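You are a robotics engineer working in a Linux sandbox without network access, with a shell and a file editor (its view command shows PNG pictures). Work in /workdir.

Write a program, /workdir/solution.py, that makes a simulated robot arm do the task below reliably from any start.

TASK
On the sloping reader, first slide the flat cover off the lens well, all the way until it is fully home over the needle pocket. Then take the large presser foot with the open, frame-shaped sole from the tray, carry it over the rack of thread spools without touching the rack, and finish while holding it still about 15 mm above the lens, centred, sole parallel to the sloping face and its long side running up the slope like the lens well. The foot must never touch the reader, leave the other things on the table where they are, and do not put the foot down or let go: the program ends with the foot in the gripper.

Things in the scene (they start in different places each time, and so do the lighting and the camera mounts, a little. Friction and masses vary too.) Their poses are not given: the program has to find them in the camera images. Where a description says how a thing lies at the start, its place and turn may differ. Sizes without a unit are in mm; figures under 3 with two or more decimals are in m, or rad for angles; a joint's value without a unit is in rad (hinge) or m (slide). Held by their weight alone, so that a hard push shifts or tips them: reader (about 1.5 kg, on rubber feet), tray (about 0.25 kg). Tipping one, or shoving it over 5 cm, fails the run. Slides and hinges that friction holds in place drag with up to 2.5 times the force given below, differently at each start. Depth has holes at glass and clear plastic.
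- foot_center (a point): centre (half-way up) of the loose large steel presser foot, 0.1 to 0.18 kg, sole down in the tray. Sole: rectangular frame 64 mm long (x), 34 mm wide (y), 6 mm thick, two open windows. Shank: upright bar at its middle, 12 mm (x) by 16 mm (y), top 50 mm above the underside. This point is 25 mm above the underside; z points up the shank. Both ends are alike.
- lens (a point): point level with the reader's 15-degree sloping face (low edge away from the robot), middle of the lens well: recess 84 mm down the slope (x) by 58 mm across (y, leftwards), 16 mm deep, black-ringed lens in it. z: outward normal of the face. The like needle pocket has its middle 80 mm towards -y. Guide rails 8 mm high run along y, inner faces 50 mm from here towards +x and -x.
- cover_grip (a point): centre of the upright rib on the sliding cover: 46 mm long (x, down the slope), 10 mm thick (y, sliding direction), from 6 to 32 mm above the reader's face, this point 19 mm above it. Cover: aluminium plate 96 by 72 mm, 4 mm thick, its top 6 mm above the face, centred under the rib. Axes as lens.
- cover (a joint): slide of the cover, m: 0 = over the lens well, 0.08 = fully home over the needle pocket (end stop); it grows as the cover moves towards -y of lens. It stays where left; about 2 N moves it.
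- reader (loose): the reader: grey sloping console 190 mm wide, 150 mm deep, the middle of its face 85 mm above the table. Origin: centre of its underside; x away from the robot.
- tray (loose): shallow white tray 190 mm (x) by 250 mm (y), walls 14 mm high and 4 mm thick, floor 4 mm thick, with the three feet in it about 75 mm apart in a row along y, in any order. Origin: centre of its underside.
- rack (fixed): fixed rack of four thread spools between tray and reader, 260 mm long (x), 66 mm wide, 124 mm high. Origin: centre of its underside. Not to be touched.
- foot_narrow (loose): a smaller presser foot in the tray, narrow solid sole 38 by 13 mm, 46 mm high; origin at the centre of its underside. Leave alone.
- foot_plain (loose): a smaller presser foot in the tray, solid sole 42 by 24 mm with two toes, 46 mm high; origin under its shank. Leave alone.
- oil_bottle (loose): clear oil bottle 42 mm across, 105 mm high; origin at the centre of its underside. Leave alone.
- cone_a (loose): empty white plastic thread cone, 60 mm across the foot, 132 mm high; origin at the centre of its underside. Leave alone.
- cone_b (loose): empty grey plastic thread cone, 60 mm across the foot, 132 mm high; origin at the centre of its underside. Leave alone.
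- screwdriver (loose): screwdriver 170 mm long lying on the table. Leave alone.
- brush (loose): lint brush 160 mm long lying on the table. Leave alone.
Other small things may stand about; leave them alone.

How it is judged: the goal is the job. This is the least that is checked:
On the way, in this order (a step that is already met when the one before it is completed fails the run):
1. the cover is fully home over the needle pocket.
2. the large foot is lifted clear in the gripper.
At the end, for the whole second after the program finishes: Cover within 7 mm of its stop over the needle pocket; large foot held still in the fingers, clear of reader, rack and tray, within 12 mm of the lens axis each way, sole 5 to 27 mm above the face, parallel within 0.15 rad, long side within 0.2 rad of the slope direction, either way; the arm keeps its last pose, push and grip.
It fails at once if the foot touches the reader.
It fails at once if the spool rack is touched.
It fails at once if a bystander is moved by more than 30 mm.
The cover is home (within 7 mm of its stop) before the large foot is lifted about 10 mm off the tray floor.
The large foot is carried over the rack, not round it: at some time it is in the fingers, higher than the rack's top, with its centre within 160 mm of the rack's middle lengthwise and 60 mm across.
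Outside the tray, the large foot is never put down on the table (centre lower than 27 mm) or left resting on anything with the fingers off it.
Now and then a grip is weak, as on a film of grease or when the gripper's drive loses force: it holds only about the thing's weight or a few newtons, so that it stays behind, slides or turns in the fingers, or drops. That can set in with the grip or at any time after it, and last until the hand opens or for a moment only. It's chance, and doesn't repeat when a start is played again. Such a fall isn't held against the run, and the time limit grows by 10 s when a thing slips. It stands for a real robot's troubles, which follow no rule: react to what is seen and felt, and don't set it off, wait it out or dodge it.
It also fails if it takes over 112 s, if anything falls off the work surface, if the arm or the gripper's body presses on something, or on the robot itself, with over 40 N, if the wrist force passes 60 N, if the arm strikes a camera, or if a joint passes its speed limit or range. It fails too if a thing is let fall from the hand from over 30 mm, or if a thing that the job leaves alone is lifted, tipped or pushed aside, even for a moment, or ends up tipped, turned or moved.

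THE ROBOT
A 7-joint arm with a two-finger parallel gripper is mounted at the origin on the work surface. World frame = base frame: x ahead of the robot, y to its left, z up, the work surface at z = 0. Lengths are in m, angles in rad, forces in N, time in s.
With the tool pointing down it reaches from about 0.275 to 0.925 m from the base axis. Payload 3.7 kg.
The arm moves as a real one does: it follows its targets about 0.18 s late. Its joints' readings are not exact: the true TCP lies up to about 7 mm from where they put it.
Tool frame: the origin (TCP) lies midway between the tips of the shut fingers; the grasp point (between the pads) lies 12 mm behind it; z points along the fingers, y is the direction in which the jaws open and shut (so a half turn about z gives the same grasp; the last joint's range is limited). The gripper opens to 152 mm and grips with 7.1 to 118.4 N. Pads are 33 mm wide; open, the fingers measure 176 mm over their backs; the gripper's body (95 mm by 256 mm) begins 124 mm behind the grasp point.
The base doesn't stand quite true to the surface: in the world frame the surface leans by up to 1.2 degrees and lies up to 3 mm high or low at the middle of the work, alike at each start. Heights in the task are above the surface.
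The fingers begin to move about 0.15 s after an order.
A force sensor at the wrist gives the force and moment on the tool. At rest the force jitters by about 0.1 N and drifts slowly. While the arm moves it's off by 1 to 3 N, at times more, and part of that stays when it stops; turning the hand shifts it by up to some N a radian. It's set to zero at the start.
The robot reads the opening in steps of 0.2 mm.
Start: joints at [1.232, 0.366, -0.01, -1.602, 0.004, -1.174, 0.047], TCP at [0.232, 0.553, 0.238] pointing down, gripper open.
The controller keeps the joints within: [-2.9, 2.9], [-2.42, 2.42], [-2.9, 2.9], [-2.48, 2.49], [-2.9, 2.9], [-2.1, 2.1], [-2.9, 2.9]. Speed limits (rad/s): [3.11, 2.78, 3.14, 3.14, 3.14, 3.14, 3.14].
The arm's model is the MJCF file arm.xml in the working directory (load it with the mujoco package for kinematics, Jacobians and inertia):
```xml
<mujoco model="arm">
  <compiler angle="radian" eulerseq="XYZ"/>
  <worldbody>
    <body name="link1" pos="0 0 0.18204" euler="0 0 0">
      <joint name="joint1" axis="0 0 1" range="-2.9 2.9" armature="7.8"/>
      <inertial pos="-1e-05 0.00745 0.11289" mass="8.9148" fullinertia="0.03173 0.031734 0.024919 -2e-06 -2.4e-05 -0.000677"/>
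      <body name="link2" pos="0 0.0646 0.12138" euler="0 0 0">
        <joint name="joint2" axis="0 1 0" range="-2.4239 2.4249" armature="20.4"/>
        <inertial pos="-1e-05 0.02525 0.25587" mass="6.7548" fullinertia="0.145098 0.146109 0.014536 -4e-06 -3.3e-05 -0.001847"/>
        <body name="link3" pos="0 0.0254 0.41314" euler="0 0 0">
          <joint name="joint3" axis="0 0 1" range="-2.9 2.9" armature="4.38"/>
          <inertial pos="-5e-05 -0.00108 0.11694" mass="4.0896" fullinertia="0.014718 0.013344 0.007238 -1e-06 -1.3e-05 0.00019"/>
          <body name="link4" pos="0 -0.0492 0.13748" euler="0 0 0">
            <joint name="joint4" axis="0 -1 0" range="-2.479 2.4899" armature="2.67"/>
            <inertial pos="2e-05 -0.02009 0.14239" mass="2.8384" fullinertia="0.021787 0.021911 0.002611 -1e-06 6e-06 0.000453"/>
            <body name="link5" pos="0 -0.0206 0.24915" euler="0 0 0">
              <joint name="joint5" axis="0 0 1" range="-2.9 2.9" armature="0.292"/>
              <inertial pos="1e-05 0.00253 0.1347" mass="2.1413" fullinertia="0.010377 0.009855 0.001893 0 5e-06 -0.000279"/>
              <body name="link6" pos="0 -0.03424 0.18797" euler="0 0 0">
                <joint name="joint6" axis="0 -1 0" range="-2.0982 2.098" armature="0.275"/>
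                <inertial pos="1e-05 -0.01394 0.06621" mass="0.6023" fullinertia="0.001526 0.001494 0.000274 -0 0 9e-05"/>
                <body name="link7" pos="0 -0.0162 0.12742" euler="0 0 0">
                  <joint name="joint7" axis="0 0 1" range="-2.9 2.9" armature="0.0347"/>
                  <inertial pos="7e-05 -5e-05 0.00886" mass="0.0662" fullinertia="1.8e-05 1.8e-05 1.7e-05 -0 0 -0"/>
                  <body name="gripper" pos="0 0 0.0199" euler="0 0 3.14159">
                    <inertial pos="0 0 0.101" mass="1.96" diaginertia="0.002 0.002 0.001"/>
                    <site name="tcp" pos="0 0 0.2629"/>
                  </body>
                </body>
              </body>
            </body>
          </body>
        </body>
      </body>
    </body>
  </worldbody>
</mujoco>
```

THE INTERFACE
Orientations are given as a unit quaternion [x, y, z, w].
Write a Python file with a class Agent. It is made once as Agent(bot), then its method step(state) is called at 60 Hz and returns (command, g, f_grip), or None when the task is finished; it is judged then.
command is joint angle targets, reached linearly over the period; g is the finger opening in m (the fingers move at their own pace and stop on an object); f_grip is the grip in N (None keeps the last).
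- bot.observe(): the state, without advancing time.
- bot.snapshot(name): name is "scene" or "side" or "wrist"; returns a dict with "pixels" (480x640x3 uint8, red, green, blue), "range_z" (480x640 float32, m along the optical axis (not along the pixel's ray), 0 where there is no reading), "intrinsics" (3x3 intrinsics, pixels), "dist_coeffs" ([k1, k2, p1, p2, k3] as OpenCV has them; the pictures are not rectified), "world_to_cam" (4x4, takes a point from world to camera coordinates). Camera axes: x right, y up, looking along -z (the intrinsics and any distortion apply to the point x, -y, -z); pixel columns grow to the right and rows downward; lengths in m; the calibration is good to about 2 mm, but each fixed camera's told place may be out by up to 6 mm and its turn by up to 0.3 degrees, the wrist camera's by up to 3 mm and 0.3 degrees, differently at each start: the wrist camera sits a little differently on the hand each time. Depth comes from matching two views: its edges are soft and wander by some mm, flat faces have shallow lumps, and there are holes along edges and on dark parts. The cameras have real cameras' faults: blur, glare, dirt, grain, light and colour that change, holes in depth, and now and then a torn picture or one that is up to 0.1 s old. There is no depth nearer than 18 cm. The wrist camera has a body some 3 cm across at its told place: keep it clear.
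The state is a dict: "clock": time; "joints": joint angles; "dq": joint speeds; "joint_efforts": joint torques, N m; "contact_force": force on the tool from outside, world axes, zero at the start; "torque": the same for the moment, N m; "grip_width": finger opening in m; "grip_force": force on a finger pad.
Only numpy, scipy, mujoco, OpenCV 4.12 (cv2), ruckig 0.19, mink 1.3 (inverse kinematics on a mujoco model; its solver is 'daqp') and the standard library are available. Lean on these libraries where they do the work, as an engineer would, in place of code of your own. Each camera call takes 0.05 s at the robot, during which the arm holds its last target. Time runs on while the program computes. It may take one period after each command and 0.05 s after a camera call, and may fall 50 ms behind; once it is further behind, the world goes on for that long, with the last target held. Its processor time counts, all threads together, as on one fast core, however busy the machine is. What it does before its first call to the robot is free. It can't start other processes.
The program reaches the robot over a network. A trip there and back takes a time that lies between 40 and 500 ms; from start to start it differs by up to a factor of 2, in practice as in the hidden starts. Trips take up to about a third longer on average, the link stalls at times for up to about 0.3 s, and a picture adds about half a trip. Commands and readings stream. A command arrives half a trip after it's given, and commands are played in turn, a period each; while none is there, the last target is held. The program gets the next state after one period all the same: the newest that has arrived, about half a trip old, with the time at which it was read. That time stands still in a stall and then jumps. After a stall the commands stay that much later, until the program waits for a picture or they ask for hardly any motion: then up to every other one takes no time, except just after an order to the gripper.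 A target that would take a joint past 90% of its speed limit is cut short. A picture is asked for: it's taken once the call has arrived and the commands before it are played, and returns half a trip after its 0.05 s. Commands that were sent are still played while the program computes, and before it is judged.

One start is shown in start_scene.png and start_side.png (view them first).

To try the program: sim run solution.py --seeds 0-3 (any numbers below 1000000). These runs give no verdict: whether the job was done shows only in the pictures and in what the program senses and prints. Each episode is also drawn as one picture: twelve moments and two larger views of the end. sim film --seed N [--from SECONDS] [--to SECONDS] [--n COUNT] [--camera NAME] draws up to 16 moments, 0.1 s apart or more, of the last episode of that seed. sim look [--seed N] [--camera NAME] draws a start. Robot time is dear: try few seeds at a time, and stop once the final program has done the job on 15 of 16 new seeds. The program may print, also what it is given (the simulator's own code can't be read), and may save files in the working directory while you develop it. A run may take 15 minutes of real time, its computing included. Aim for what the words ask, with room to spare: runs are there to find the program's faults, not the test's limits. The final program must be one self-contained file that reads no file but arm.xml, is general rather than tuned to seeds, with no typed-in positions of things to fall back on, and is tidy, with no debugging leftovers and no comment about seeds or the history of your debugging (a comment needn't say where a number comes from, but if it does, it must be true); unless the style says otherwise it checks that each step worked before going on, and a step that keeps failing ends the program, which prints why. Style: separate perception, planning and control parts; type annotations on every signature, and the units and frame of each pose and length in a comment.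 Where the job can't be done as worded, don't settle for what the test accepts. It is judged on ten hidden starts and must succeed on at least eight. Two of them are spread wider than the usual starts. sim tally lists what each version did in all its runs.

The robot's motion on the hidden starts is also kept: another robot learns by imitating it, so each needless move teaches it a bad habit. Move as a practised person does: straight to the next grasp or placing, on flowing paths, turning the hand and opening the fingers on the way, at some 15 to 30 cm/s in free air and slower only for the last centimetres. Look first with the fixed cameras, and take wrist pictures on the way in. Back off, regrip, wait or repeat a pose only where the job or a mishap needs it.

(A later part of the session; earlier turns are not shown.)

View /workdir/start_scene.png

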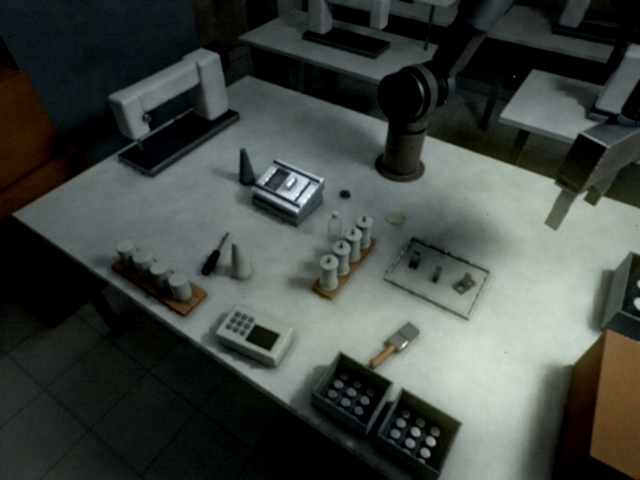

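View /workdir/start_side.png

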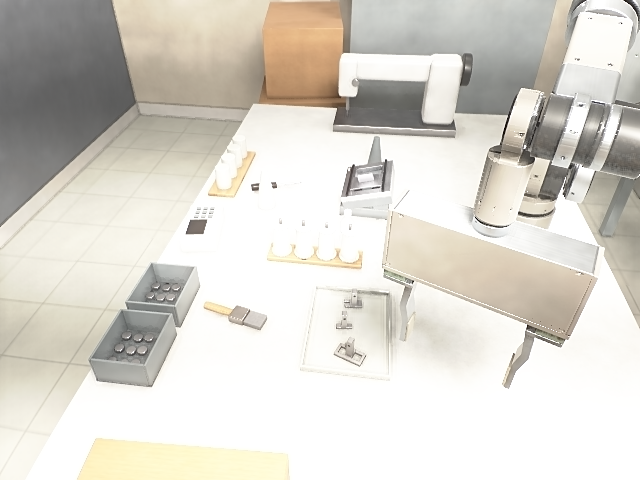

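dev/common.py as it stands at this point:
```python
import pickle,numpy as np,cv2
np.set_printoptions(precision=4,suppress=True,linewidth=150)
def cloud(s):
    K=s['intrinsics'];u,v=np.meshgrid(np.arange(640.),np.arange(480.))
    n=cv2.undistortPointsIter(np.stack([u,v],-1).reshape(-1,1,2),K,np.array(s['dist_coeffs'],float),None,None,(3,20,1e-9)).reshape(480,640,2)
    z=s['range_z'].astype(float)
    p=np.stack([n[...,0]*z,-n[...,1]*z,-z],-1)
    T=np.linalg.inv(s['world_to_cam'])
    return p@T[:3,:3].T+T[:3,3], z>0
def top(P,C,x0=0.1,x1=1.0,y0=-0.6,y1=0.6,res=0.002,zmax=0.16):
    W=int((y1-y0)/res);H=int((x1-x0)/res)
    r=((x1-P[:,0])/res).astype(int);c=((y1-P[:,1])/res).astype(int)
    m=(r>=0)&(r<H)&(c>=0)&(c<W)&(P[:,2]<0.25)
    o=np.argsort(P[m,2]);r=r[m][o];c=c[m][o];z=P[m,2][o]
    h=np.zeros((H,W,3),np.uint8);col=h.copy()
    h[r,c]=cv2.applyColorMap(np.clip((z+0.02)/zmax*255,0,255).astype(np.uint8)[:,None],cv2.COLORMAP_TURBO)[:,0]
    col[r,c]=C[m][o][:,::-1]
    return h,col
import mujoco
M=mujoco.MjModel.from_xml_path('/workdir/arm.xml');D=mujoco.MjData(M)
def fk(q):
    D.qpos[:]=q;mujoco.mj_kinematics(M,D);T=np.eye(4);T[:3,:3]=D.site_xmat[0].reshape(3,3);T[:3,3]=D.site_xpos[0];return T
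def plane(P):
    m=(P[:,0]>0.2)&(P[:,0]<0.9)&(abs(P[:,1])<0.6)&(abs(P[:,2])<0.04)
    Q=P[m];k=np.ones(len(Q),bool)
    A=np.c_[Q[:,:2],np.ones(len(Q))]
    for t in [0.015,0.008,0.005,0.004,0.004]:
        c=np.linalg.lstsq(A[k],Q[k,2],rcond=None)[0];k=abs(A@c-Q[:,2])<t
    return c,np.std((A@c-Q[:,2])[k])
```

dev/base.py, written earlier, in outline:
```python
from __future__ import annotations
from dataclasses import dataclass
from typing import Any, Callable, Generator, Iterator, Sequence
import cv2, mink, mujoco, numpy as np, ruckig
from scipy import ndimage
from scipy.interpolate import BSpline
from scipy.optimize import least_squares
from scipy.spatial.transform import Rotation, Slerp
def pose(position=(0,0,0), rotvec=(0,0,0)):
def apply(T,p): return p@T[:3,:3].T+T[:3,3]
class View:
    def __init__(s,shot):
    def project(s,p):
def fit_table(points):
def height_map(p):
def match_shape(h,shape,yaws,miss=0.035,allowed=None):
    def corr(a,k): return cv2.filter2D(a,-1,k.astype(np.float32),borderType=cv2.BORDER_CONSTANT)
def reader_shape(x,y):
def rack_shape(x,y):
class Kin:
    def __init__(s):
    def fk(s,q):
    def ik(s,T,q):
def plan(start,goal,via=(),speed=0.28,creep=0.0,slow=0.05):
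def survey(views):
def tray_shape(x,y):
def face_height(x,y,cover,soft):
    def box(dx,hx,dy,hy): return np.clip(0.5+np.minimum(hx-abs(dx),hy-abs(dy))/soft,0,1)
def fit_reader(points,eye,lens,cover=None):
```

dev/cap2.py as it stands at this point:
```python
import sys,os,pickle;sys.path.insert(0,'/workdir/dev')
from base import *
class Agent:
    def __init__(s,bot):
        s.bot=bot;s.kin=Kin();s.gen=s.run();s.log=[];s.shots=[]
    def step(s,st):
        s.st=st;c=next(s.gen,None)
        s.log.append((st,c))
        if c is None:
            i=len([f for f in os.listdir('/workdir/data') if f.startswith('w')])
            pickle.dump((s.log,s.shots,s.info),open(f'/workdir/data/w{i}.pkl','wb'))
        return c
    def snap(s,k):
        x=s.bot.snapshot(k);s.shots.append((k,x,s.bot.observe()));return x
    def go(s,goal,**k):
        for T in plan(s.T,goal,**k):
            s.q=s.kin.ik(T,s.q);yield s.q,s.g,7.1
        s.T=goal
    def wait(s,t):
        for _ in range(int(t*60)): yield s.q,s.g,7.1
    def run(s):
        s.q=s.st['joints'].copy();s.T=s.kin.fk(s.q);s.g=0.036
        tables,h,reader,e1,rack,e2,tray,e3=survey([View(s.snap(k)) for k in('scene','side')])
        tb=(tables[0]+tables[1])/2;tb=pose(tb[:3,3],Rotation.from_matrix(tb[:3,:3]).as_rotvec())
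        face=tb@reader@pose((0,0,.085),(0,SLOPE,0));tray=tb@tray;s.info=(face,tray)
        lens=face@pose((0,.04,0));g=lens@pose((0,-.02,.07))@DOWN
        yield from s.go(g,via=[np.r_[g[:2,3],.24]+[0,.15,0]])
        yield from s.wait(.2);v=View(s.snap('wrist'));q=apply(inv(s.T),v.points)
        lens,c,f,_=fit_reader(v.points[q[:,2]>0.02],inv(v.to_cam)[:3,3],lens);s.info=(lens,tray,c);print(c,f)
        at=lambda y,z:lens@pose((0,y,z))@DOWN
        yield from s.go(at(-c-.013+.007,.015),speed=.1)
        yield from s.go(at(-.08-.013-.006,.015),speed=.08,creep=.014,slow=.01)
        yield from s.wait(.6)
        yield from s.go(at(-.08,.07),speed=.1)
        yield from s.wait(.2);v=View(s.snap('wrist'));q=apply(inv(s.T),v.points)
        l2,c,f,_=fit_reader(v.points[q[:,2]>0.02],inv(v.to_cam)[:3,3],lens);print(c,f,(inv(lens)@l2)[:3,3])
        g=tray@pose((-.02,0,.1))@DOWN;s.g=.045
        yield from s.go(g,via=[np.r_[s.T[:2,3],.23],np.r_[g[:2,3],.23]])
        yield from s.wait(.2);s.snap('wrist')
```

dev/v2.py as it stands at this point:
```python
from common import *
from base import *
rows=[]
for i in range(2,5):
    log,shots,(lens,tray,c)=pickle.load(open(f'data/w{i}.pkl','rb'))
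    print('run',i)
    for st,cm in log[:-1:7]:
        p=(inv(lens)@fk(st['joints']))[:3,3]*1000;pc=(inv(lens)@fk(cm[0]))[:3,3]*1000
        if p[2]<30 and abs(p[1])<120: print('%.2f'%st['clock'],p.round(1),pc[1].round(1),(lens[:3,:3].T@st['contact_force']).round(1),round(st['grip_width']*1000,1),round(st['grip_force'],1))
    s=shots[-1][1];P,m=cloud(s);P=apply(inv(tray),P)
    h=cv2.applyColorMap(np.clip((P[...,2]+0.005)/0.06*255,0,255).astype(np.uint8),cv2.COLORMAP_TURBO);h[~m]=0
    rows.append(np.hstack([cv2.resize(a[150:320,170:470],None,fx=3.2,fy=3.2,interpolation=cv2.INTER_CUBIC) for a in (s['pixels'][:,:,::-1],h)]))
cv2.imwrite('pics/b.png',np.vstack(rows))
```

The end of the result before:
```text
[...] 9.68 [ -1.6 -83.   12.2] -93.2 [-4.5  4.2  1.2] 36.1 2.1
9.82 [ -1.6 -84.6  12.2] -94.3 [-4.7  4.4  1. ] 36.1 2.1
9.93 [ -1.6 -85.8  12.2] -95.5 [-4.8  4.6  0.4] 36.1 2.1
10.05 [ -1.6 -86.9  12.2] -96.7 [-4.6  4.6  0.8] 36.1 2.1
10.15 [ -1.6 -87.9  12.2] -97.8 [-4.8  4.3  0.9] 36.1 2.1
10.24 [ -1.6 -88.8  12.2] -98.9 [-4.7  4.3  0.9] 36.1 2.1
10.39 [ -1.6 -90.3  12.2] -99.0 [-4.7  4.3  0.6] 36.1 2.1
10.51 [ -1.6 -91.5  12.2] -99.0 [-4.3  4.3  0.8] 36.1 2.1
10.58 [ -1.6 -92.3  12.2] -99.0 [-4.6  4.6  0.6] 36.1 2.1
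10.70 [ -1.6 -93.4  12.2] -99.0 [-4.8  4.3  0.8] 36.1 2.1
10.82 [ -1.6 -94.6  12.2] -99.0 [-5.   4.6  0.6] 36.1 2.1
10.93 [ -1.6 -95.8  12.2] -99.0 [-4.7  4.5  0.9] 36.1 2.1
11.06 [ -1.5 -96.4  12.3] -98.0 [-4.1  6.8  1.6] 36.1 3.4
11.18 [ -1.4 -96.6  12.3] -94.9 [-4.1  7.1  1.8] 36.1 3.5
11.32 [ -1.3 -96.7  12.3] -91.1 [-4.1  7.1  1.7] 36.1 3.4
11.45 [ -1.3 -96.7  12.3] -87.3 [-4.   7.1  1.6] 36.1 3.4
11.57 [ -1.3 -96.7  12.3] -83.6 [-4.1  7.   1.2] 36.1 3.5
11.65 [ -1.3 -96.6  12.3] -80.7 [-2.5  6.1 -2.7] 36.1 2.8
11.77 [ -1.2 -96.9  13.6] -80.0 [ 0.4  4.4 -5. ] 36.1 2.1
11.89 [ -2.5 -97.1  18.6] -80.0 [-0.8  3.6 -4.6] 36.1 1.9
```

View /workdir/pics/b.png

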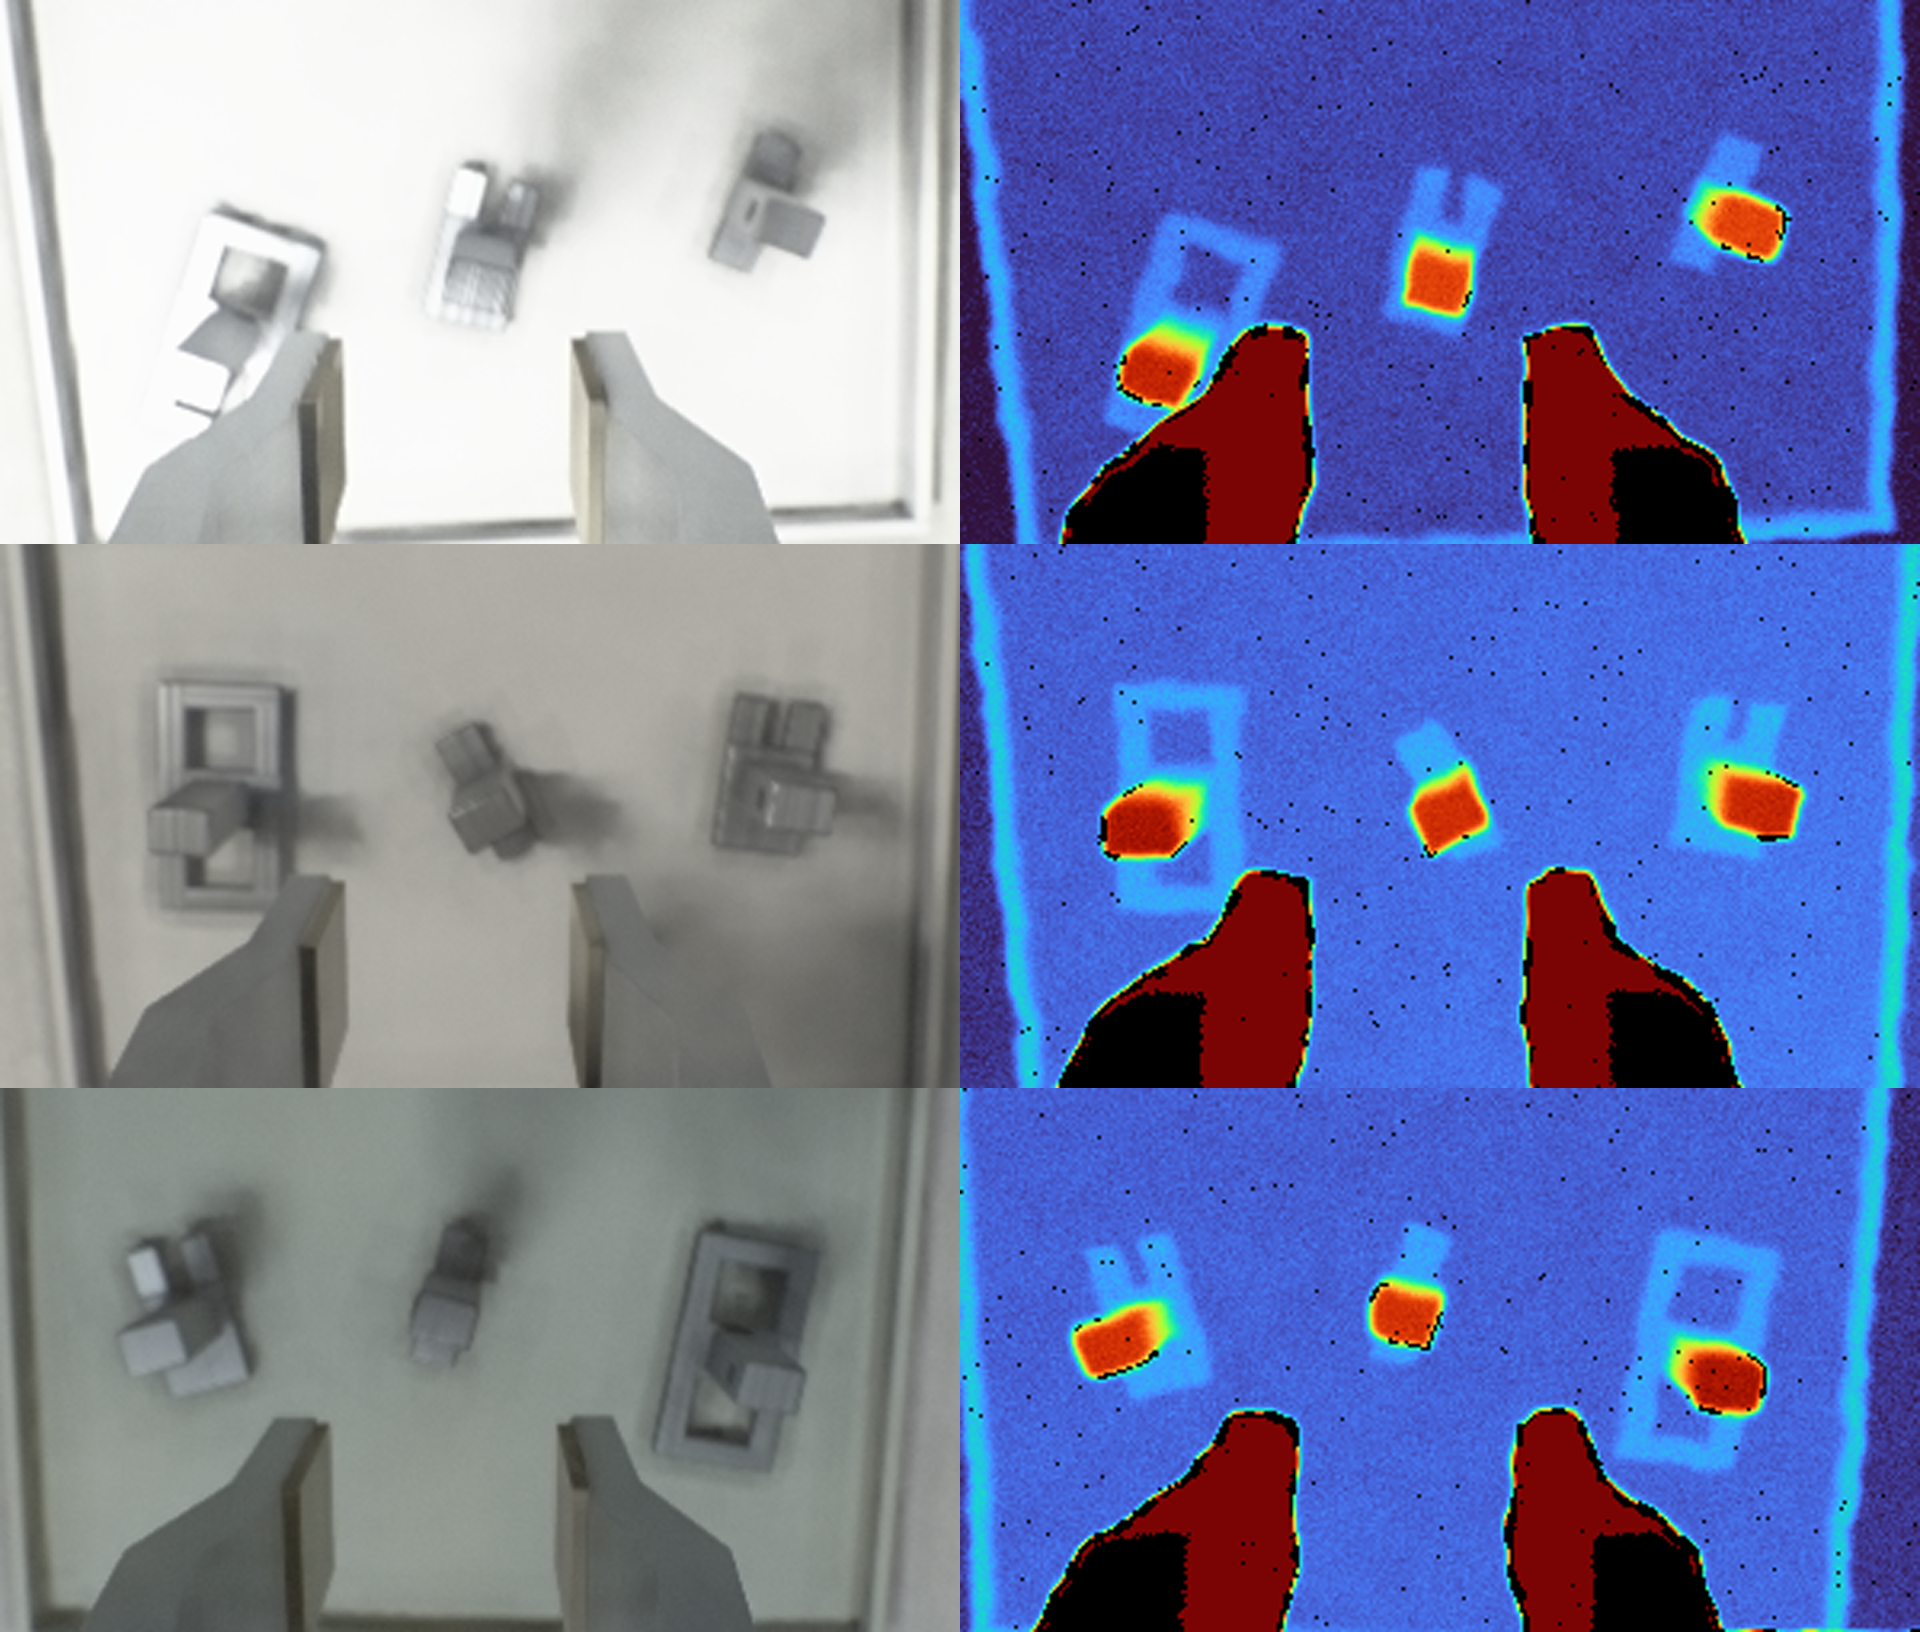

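```bash
cd /workdir; python - <<'E'
s=open('dev/cap2.py').read()
a=s.index("        yield from s.go(at(-c-.013");b=s.index("        yield from s.wait(.2);v=View(s.snap('wrist'));q=apply(inv(s.T),v.points)\n        l2")
s=s[:a]+'''        s.g=.024
        yield from s.go(at(-c,.0),speed=.1,creep=.012,slow=.01)
        yield from s.wait(1.2)
        yield from s.go(at(-.08-.007,.0),speed=.06,creep=.01,slow=.01)
        yield from s.wait(1.2)
        yield from s.go(at(-.08,.07),speed=.1)
'''+s[b:s.index("        g=tray@")]
open('dev/cap3.py','w').write(s)
E
sim run dev/cap3.py --seeds 2-2
cat > dev/v2.py <<'E'
from common import *
from base import *
import sys
for i in sys.argv[1:]:
    log,shots,(lens,tray,c)=pickle.load(open(f'data/w{i}.pkl','rb'))
    print('run',i)
    for st,cm in log[:-1:6]:
        p=(inv(lens)@fk(st['joints']))[:3,3]*1000;pc=(inv(lens)@fk(cm[0]))[:3,3]*1000
        if p[2]<30 and abs(p[1])<120: print('%.2f'%st['clock'],p.round(1),pc[1:].round(1),(lens[:3,:3].T@st['contact_force']).round(1),round(st['grip_width']*1000,1),round(st['grip_force'],1))
E
python dev/v2.py 5
```

```text
seed 2: stopped at 8.71 s: the force at the wrist passed 60 N (8.71 s, 0.53 s of it while the program computed)
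  peaks (forces smoothed over 0.04 s; joint_speed as a share of its limit): {'wrist_N': 60.12, 'joint_speed': 0.23}
  printed:
    0.012551184561240455 0.9221296631655197
seed 2 drawn, picture: /workdir/pics/film_18_2.png
1 run
Traceback (most recent call last):
  File "/workdir/dev/v2.py", line 5, in <module>
    log,shots,(lens,tray,c)=pickle.load(open(f'data/w{i}.pkl','rb'))
                                        ~~~~^^^^^^^^^^^^^^^^^^^^^^^
FileNotFoundError: [Errno 2] No such file or directory: 'data/w5.pkl'
```

```bash
cd /workdir; python - <<'E'
s=open('dev/cap3.py').read()
s=s.replace("        if c is None:\n            i=len([f for f in os.listdir('/workdir/data') if f.startswith('w')])\n            pickle.dump((s.log,s.shots,s.info)","        if c is None or (len(s.log)%20==0):\n            i=5\n            pickle.dump((s.log,[],s.info)")
a=s.index("        yield from s.go(at(-c,.0)");b=s.index("        yield from s.go(at(-.08,.07)")
s=s[:a]+'''        yield from s.go(at(-c,.014),speed=.1)
        yield from s.wait(.5);z=.014
        F=lambda:lens[:3,2]@s.st['contact_force']
        while F()<4 and z>-.002:
            z-=.003/60;s.q=s.kin.ik(at(-c,z),s.q);yield s.q,s.g,7.1
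        yield from s.wait(1.2)
        for y in np.r_[np.linspace(-c,-.08,90),np.linspace(-.08,-.089,60)]:
            if F()>30: break
            s.T=at(y,z);s.q=s.kin.ik(s.T,s.q);yield s.q,s.g,7.1
        yield from s.wait(.6)
'''+s[b:]
open('dev/cap3.py','w').write(s)
E
sim run dev/cap3.py --seeds 2-2; python dev/v2.py 5
```

```text
seed 2: ran (17.15 s, 0.89 s of it while the program computed)
  peaks (forces smoothed over 0.04 s; joint_speed as a share of its limit): {'wrist_N': 58.93, 'joint_speed': 0.23}
  printed:
    0.01247422963832284 0.9208063354931606
    0.04291805397037219 0.902257041596717 [ 0.00230676 -0.01052875  0.00089692]
seed 2 drawn, picture: /workdir/pics/film_19_2.png
1 run
run 5
7.38 [  1.2 -15.2  25.2] [-12.5  14. ] [-0.7 -0.2 -0.8] 23.9 0.0
7.51 [ -0.2 -14.7  17.2] [-12.5  14. ] [ 0.4 -0.2 -1.1] 23.9 0.0
7.58 [ -0.3 -14.4  15.2] [-12.5  14. ] [-0.1 -0.3  0. ] 23.9 0.0
7.66 [ -0.1 -13.8  14.6] [-12.5  13.7] [ 0.2 -0.2  0. ] 23.9 0.0
7.74 [  0.1 -13.2  14.3] [-12.5  13.4] [-0.1 -0.5 -0.3] 23.9 0.0
7.78 [  0.2 -13.   14.3] [-12.5  13.1] [-0.4 -0.4 -0.4] 23.9 0.0
7.88 [  0.2 -12.5  14.2] [-12.5  12.8] [-0.2 -0.6 -0.1] 23.9 0.0
8.08 [  0.2 -12.2  14.1] [-12.5  12.5] [-0.2 -0.2  0.1] 23.9 0.0
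8.18 [  0.2 -12.2  14. ] [-12.5  12.2] [-0.  -0.6  0. ] 23.9 0.0
8.28 [  0.2 -12.2  13.9] [-12.5  11.9] [-0.1 -0.5 -0.1] 23.9 0.0
8.38 [  0.2 -12.2  13.7] [-12.5  11.6] [-0.2 -0.4 -0.2] 23.9 0.0
8.50 [  0.2 -12.1  13.1] [-12.5  11.3] [ 0.3 -0.6 -0.2] 23.9 0.0
8.60 [  0.1 -12.1  12.4] [-12.5  11. ] [ 0.2 -0.5 -0.3] 23.9 0.0
8.70 [  0.1 -12.1  12.1] [-12.5  10.7] [ 0.1 -0.5 -0.1] 23.9 0.0
8.81 [  0.1 -12.1  11.9] [-12.5  10.4] [ 0.2 -0.7  0.1] 23.9 0.0
8.88 [  0.1 -12.1  11.8] [-12.5  10.1] [ 0.2 -0.5 -0.1] 23.9 0.0
8.97 [  0.1 -12.1  11.6] [-12.5   9.8] [ 0.1 -0.5 -0.2] 23.9 0.0
9.07 [  0.1 -12.1  11.3] [-12.5   9.5] [ 0.2 -0.6 -0. ] 23.9 0.0
9.17 [  0.1 -12.1  11. ] [-12.5   9.2] [ 0.1 -0.6 -0.1] 23.9 0.0
9.23 [  0.1 -12.1  10.8] [-12.5   8.9] [ 0.1 -0.4 -0.1] 23.9 0.0
9.33 [  0.1 -12.   10.5] [-12.5   8.6] [ 0.1 -0.5 -0.1] 23.9 0.0
9.49 [  0.1 -12.   10. ] [-12.5   8.3] [-0.  -0.5 -0.1] 23.9 0.0
9.60 [  0.1 -12.    9.7] [-12.5   8. ] [ 0.  -0.7 -0. ] 23.9 0.0
9.62 [  0.1 -12.    9.6] [-12.5   7.7] [-0.1 -0.5 -0.1] 23.9 0.0
9.80 [  0.1 -12.    9.2] [-12.5   7.4] [-0.  -0.5  0.1] 23.9 0.0
9.91 [  0.1 -12.    8.9] [-12.5   7.1] [-0.1 -0.6  0.1] 23.9 0.0
10.01 [  0.1 -12.    8.6] [-12.5   6.8] [-0.3 -0.4  0.1] 23.9 0.0
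10.09 [  0.2 -12.    8.4] [-12.5   6.5] [-0.  -0.5  0.2] 23.9 0.0
10.18 [  0.2 -12.    8.2] [-12.5   6.2] [-0.1 -0.3 -0. ] 23.9 0.0
10.28 [  0.1 -12.    7.9] [-12.5   5.9] [ 0.1 -0.5 -0.2] 23.9 0.0
10.39 [  0.2 -11.9   7.5] [-12.5   5.6] [-0.1 -0.3 -0.1] 23.9 0.0
10.49 [  0.1 -11.9   7.2] [-12.5   5.3] [-0.1 -0.6 -0.2] 23.9 0.0
10.59 [  0.1 -12.4   7. ] [-12.5   5. ] [-0.1 -0.3  0. ] 23.9 0.0
10.65 [  0.1 -12.4   6.8] [-12.5   4.7] [ 0.1 -0.2 -0.1] 23.9 0.0
10.72 [  0.1 -12.4   6.6] [-12.5   4.4] [ 0.1  0.  -0.1] 23.9 0.0
10.82 [ -0.  -12.8   6.3] [-12.5   4.1] [ 0.  -0.4  0. ] 23.9 0.0
10.93 [ -0.1 -12.9   6. ] [-12.5   3.8] [ 0.  -0.6  0.2] 23.9 0.0
11.11 [ -0.1 -12.9   5.6] [-12.5   3.5] [-0.9 -0.1  4.3] 23.9 2.1
11.19 [ -0.1 -12.9   5.6] [-12.5   3.5] [-1.7  0.1  5.9] 23.9 2.9
11.29 [ -0.1 -12.9   5.5] [-12.5   3.5] [-2.7  0.5  8.8] 23.9 4.4
11.41 [ -0.  -12.9   5.5] [-12.5   3.5] [-3.7  0.8 11.8] 23.9 5.8
11.51 [ -0.  -12.9   5.4] [-12.5   3.5] [-4.5  1.  14.2] 23.9 7.1
11.61 [ -0.  -12.9   5.3] [-12.5   3.5] [-4.6  1.5 20.6] 23.9 10.5
11.68 [ -0.  -12.9   5.3] [-12.5   3.5] [-5.2  1.5 24.1] 23.9 12.0
11.78 [ -0.  -12.9   5.3] [-12.5   3.5] [-5.4  1.9 24.3] 23.9 12.1
11.88 [ -0.  -12.9   5.3] [-12.5   3.5] [-5.4  1.8 24.3] 23.9 12.2
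11.97 [ -0.  -12.9   5.3] [-12.5   3.5] [-5.5  1.8 24.4] 23.9 12.2
12.07 [ -0.  -12.9   5.3] [-12.5   3.5] [-5.4  1.7 24.3] 23.9 12.2
12.18 [ -0.  -12.9   5.3] [-12.5   3.5] [-5.4  1.9 24.4] 23.9 12.2
12.29 [ -0.  -12.9   5.3] [-12.5   3.5] [-5.4  1.8 24.2] 23.9 12.2
12.39 [ -0.  -12.9   5.3] [-17.    3.5] [-5.5  1.7 24.4] 23.9 12.2
12.48 [ -0.  -12.9   5.3] [-21.6   3.5] [-5.4  1.8 24.4] 23.9 12.2
12.58 [ -0.  -12.9   5.3] [-26.1   3.5] [-5.5  1.7 24.4] 23.9 12.2
12.71 [ -0.  -12.9   5.3] [-30.7   3.5] [-5.4  1.8 24.5] 23.9 12.2
12.78 [ -0.  -12.9   5.3] [-35.2   3.5] [-5.4  1.7 24.4] 23.9 12.2
12.88 [ -0.  -13.1   5.3] [-39.8   3.5] [-4.6  5.5 25.3] 23.9 12.6
12.91 [ -0.1 -13.5   5.3] [-44.3   3.5] [-3.2  4.8 25.1] 23.9 12.6
13.01 [ -0.1 -16.5   5. ] [-45.1   3.5] [-2.2  4.9 48.1] 23.9 24.2
13.19 [ -0.1 -24.2   5. ] [-45.1   3.5] [-0.8  4.2 51. ] 23.9 25.6
13.27 [ -0.1 -27.5   5. ] [-45.1   3.5] [-3.3  6.  53. ] 23.9 26.6
13.37 [ -0. -32.   5.] [-45.1   3.5] [-4.8  4.9 54.5] 23.9 27.4
13.46 [  0.  -36.2   4.9] [-45.1   3.5] [-6.9  4.3 56.7] 23.9 28.2
13.56 [  0.1 -39.8   4.9] [-45.1   3.5] [-8.4  4.3 58.2] 23.9 29.1
13.69 [  0.1 -41.5   4.9] [-45.3   3.8] [-8.2  4.5 57.8] 23.9 29.0
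13.80 [  0.1 -41.8   4.9] [-46.9   7. ] [-8.2  4.6 57.4] 23.9 28.8
13.88 [  0.1 -41.8   4.9] [-50.7  14.2] [-8.2  4.7 57.3] 23.9 28.8
13.97 [  0.1 -41.8   4.9] [-55.3  22.9] [-8.1  4.7 57.3] 23.9 28.8
14.11 [  0.1 -41.8   4.9] [-59.9  31.7] [-8.   4.9 57.4] 23.9 28.8
14.20 [  0.1 -41.9   4.9] [-64.5  40.4] [-9.   4.6 55.4] 23.9 27.8
14.30 [  0.1 -42.2   5.2] [-69.   49.1] [-2.6  5.2 30.8] 23.9 15.5
14.40 [ -1.  -43.9   6.1] [-73.6  57.8] [ 0.4 -1.  -0.9] 23.9 0.0
14.50 [ -2.7 -47.8  10.4] [-77.7  65.6] [-0.5 -0.5 -0.7] 23.9 0.0
14.60 [ -2.2 -52.6  17.4] [-79.7  69.4] [-0.7  3.7 -4. ] 24.2 1.9
14.70 [ -1.3 -58.3  27.4] [-80.  70.] [ 0.   3.9 -3. ] 24.2 2.0
```

```bash
cd /workdir; cat > dev/v3.py <<'E'
from common import *
from base import *
import sys
i=sys.argv[1];t0,t1=map(float,sys.argv[2:4])
log,shots,(lens,tray,c)=pickle.load(open(f'data/w{i}.pkl','rb'))
log=[l for l in log if l[1] is not None and t0<l[0]['clock']<t1]
Q=np.array([s['joints'] for s,c in log]);C=np.array([c[0] for s,c in log]);E=np.array([s['joint_efforts'] for s,c in log])
np.set_printoptions(precision=1)
for k in range(0,len(log),8): print('%.2f'%log[k][0]['clock'],((Q[k]-C[-1])*1000)[[0,1,2,3,5]],((C[k]-C[-1])*1000)[[0,1,2,3,5]],E[k][[0,1,2,3,5]])
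E
python dev/v3.py 4 7.7 10.95; echo; python dev/v3.py 5 10.6 13.65
```

```text
7.71 [114.8 -85.6   0.6  -7.7 -74.8] [107.2 -51.6  -0.  -92.7  33. ] [-18.7 -18.8   0.1   1.    1.5]
7.84 [113.7 -80.7   0.6 -21.9 -55.9] [106.6 -51.3  -0.  -92.4  33. ] [-18.5 -22.2  -0.6   4.5   1.5]
8.01 [111.5 -71.9   0.5 -46.5 -28.3] [ 98.5 -48.   -0.  -86.6  31. ] [-18.4 -22.2  -1.5   4.6   1.5]
8.14 [109.4 -63.2   0.6 -66.   -3.3] [ 84.  -41.9  -0.  -75.8  27.3] [-17.9 -25.1  -2.3   4.7   1.4]
8.28 [107.8 -55.5   0.6 -82.5  18.5] [ 69.4 -35.4  -0.  -64.2  23.3] [-17.4 -31.5  -3.    6.3   1.2]
8.41 [107.2 -52.    0.6 -90.2  29.1] [ 55.  -28.7  -0.  -52.2  19. ] [-17.8 -30.4  -3.8   6.    1.2]
8.55 [106.  -51.4   0.6 -91.4  31.9] [ 40.8 -21.7  -0.  -39.7  14.6] [-22.3 -22.   -4.6   8.8   1.2]
8.68 [ 98.8 -48.7   0.6 -91.4  31.9] [ 27.  -14.7  -0.  -27.   10. ] [-22.9 -20.4  -5.3  30.   -0. ]
8.79 [ 88.3 -43.9   0.6 -86.6  31.5] [ 19.1 -10.5  -0.  -19.4   7.2] [-21.4 -24.5  -6.   34.3  -2.1]
8.94 [ 73.3 -36.7   0.6 -73.6  27.4] [ 17.1  -9.4  -0.  -17.4   6.5] [-20.9 -26.8  -6.2  34.7  -1.7]
9.07 [ 60.  -30.7   0.6 -62.7  23.4] [ 15.4  -8.5  -0.  -15.7   5.9] [-21.2 -26.1  -6.3  35.1  -1.7]
9.14 [ 53.  -27.4   0.6 -56.7  21.3] [ 13.7  -7.6  -0.  -14.    5.3] [-20.9 -26.5  -6.3  35.1  -1.7]
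9.28 [ 38.9 -20.5   0.6 -44.3  16.7] [ 11.9  -6.6  -0.  -12.3   4.6] [-18.7 -28.6  -6.3  34.3  -1.6]
9.47 [ 25.1 -13.6   0.6 -31.7  12.3] [ 10.2  -5.7  -0.  -10.6   4. ] [-18.8 -28.3  -6.4  34.   -1.6]
9.60 [ 19.3 -10.6   0.6 -26.2  10.4] [ 8.5 -4.7 -0.  -8.9  3.4] [-17.5 -29.9  -6.4  33.3  -1.5]
9.73 [ 16.4  -9.1   0.6 -23.4   9.3] [ 6.8 -3.8 -0.  -7.1  2.7] [-18.7 -28.7  -6.4  33.9  -1.6]
9.88 [ 14.3  -8.    0.6 -21.3   8.5] [ 5.1 -2.8 -0.  -5.4  2.1] [-19.2 -28.6  -6.4  34.1  -1.6]
10.02 [ 12.6  -7.    0.6 -19.6   7.9] [ 3.4 -1.9 -0.  -3.6  1.5] [-19.2 -28.6  -6.4  34.2  -1.6]
10.15 [ 10.9  -6.1   0.6 -17.9   7.2] [ 1.7 -0.9 -0.  -1.9  0.8] [-19.2 -28.6  -6.4  34.2  -1.6]
10.24 [  9.7  -5.5   0.6 -16.7   6.8] [ 0.1  0.  -0.  -0.2  0.2] [-19.2 -28.7  -6.4  34.2  -1.5]
10.41 [  7.6  -4.3   0.6 -14.5   6. ] [-0.   0.1 -0.  -0.1  0.2] [-19.1 -28.7  -6.4  34.2  -1.5]
10.54 [  5.9  -3.3   0.6 -12.8   5.3] [-0.   0.1 -0.  -0.1  0.2] [-19.1 -28.8  -6.4  34.2  -1.5]
10.63 [  4.7  -2.7   0.6 -11.6   4.9] [-0.   0.1 -0.  -0.1  0.2] [-19.1 -28.8  -6.5  34.2  -1.5]
10.77 [ 3.  -1.7  0.6 -9.8  4.2] [-0.   0.1 -0.  -0.1  0.2] [-19.1 -28.8  -6.5  34.2  -1.5]
10.90 [ 1.3 -0.8  0.6 -8.   3.5] [-0.   0.1 -0.  -0.1  0.1] [-19.1 -28.9  -6.5  34.2  -1.5]

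10.61 [ 56.1 -13.2   0.5 -10.8  -3.9] [ 55.6 -11.4   0.  -13.6   0.7] [  4.8 -15.9 -15.3   3.    1.2]
10.67 [ 56.1 -13.1   0.5 -11.1  -3.5] [ 55.5 -11.1   0.  -14.2   1.6] [  4.4 -15.9 -15.6   3.    1.2]
10.80 [ 56.1 -12.7  -0.  -11.6  -2.5] [ 55.5 -10.7   0.  -14.8   2.6] [  3.5 -15.9 -13.2   2.9   1.2]
10.94 [ 56.1 -12.3  -0.6 -12.3  -1.6] [ 55.5 -10.3   0.  -15.3   3.5] [  2.4 -15.9 -12.7   2.9   1.2]
11.14 [ 56.1 -11.9  -0.6 -12.7  -0.7] [ 55.5 -10.2   0.  -15.6   4. ] [  0.9 -13.7 -11.4   1.4   1.6]
11.28 [ 56.1 -11.8  -0.6 -12.7  -0.7] [ 55.5 -10.2   0.  -15.6   4. ] [  0.6 -12.3 -11.2  -0.1   2.2]
11.43 [ 56.1 -11.7  -0.7 -12.7  -0.6] [ 55.5 -10.2   0.  -15.6   4. ] [  0.5 -10.6 -11.2  -1.6   2.7]
11.56 [ 56.1 -11.6  -0.7 -12.7  -0.6] [ 55.5 -10.2   0.  -15.6   4. ] [  0.5  -9.2 -11.2  -2.9   3.2]
11.66 [ 56.1 -11.6  -0.7 -13.   -0.2] [ 55.5 -10.2   0.  -15.6   4. ] [  0.4  -7.5 -11.2  -2.6   3.2]
11.80 [ 56.1 -11.6  -0.7 -13.   -0.1] [ 55.5 -10.2   0.  -15.6   4. ] [  0.4  -7.1 -11.2  -3.    3.4]
11.93 [ 56.1 -11.6  -0.7 -13.   -0.1] [ 55.5 -10.2   0.  -15.6   4. ] [  0.4  -7.1 -11.2  -3.    3.5]
12.05 [ 56.2 -11.6  -0.7 -13.   -0.1] [ 55.5 -10.2   0.  -15.6   4. ] [  0.4  -7.  -11.2  -3.1   3.5]
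12.19 [ 56.1 -11.6  -0.7 -13.   -0.1] [ 55.5 -10.2   0.  -15.6   4. ] [  0.4  -7.  -11.2  -3.1   3.5]
12.34 [ 56.1 -11.6  -0.7 -13.   -0.1] [ 51.6  -9.5   0.  -14.7   3.7] [  0.4  -7.1 -11.2  -3.1   3.5]
12.47 [ 56.1 -11.6  -0.7 -13.   -0.1] [ 41.2  -7.8   0.  -12.    3.1] [  0.4  -7.  -11.2  -3.1   3.5]
12.62 [ 56.1 -11.6  -0.7 -13.   -0.1] [30.8 -6.   0.  -9.3  2.4] [  0.4  -7.  -11.2  -3.1   3.5]
12.75 [ 56.1 -11.6  -0.7 -13.   -0.1] [20.5 -4.   0.  -6.4  1.7] [ -5.3  -5.6 -11.2  -2.5   3.5]
12.87 [ 55.8 -11.6  -0.6 -13.   -0.1] [10.2 -2.1  0.  -3.3  0.9] [-24.9   2.1 -11.2   1.2   3.3]
12.93 [ 54.  -11.6  -0.6 -12.9   0.1] [ 0.  0.  0. -0.  0.] [-24.8   2.2 -11.2   3.6   2.8]
13.06 [ 46.1 -10.8  -0.6 -12.4   1.7] [ 0.  0.  0. -0.  0.] [-23.1   8.8 -11.2   9.6   1.7]
13.25 [32.4 -8.9 -0.6 -9.6  2. ] [ 0.  0.  0. -0.  0.] [-22.6   8.6 -11.2   9.5   1.1]
13.38 [22.4 -7.2 -0.6 -7.   1.8] [ 0.  0.  0. -0.  0.] [-22.4   9.6 -11.2  10.3   0.7]
13.51 [13.2 -5.5 -0.7 -4.4  1.6] [ 0.  0.  0. -0.  0.] [-18.3   8.7 -11.2  10.4   0.3]
```

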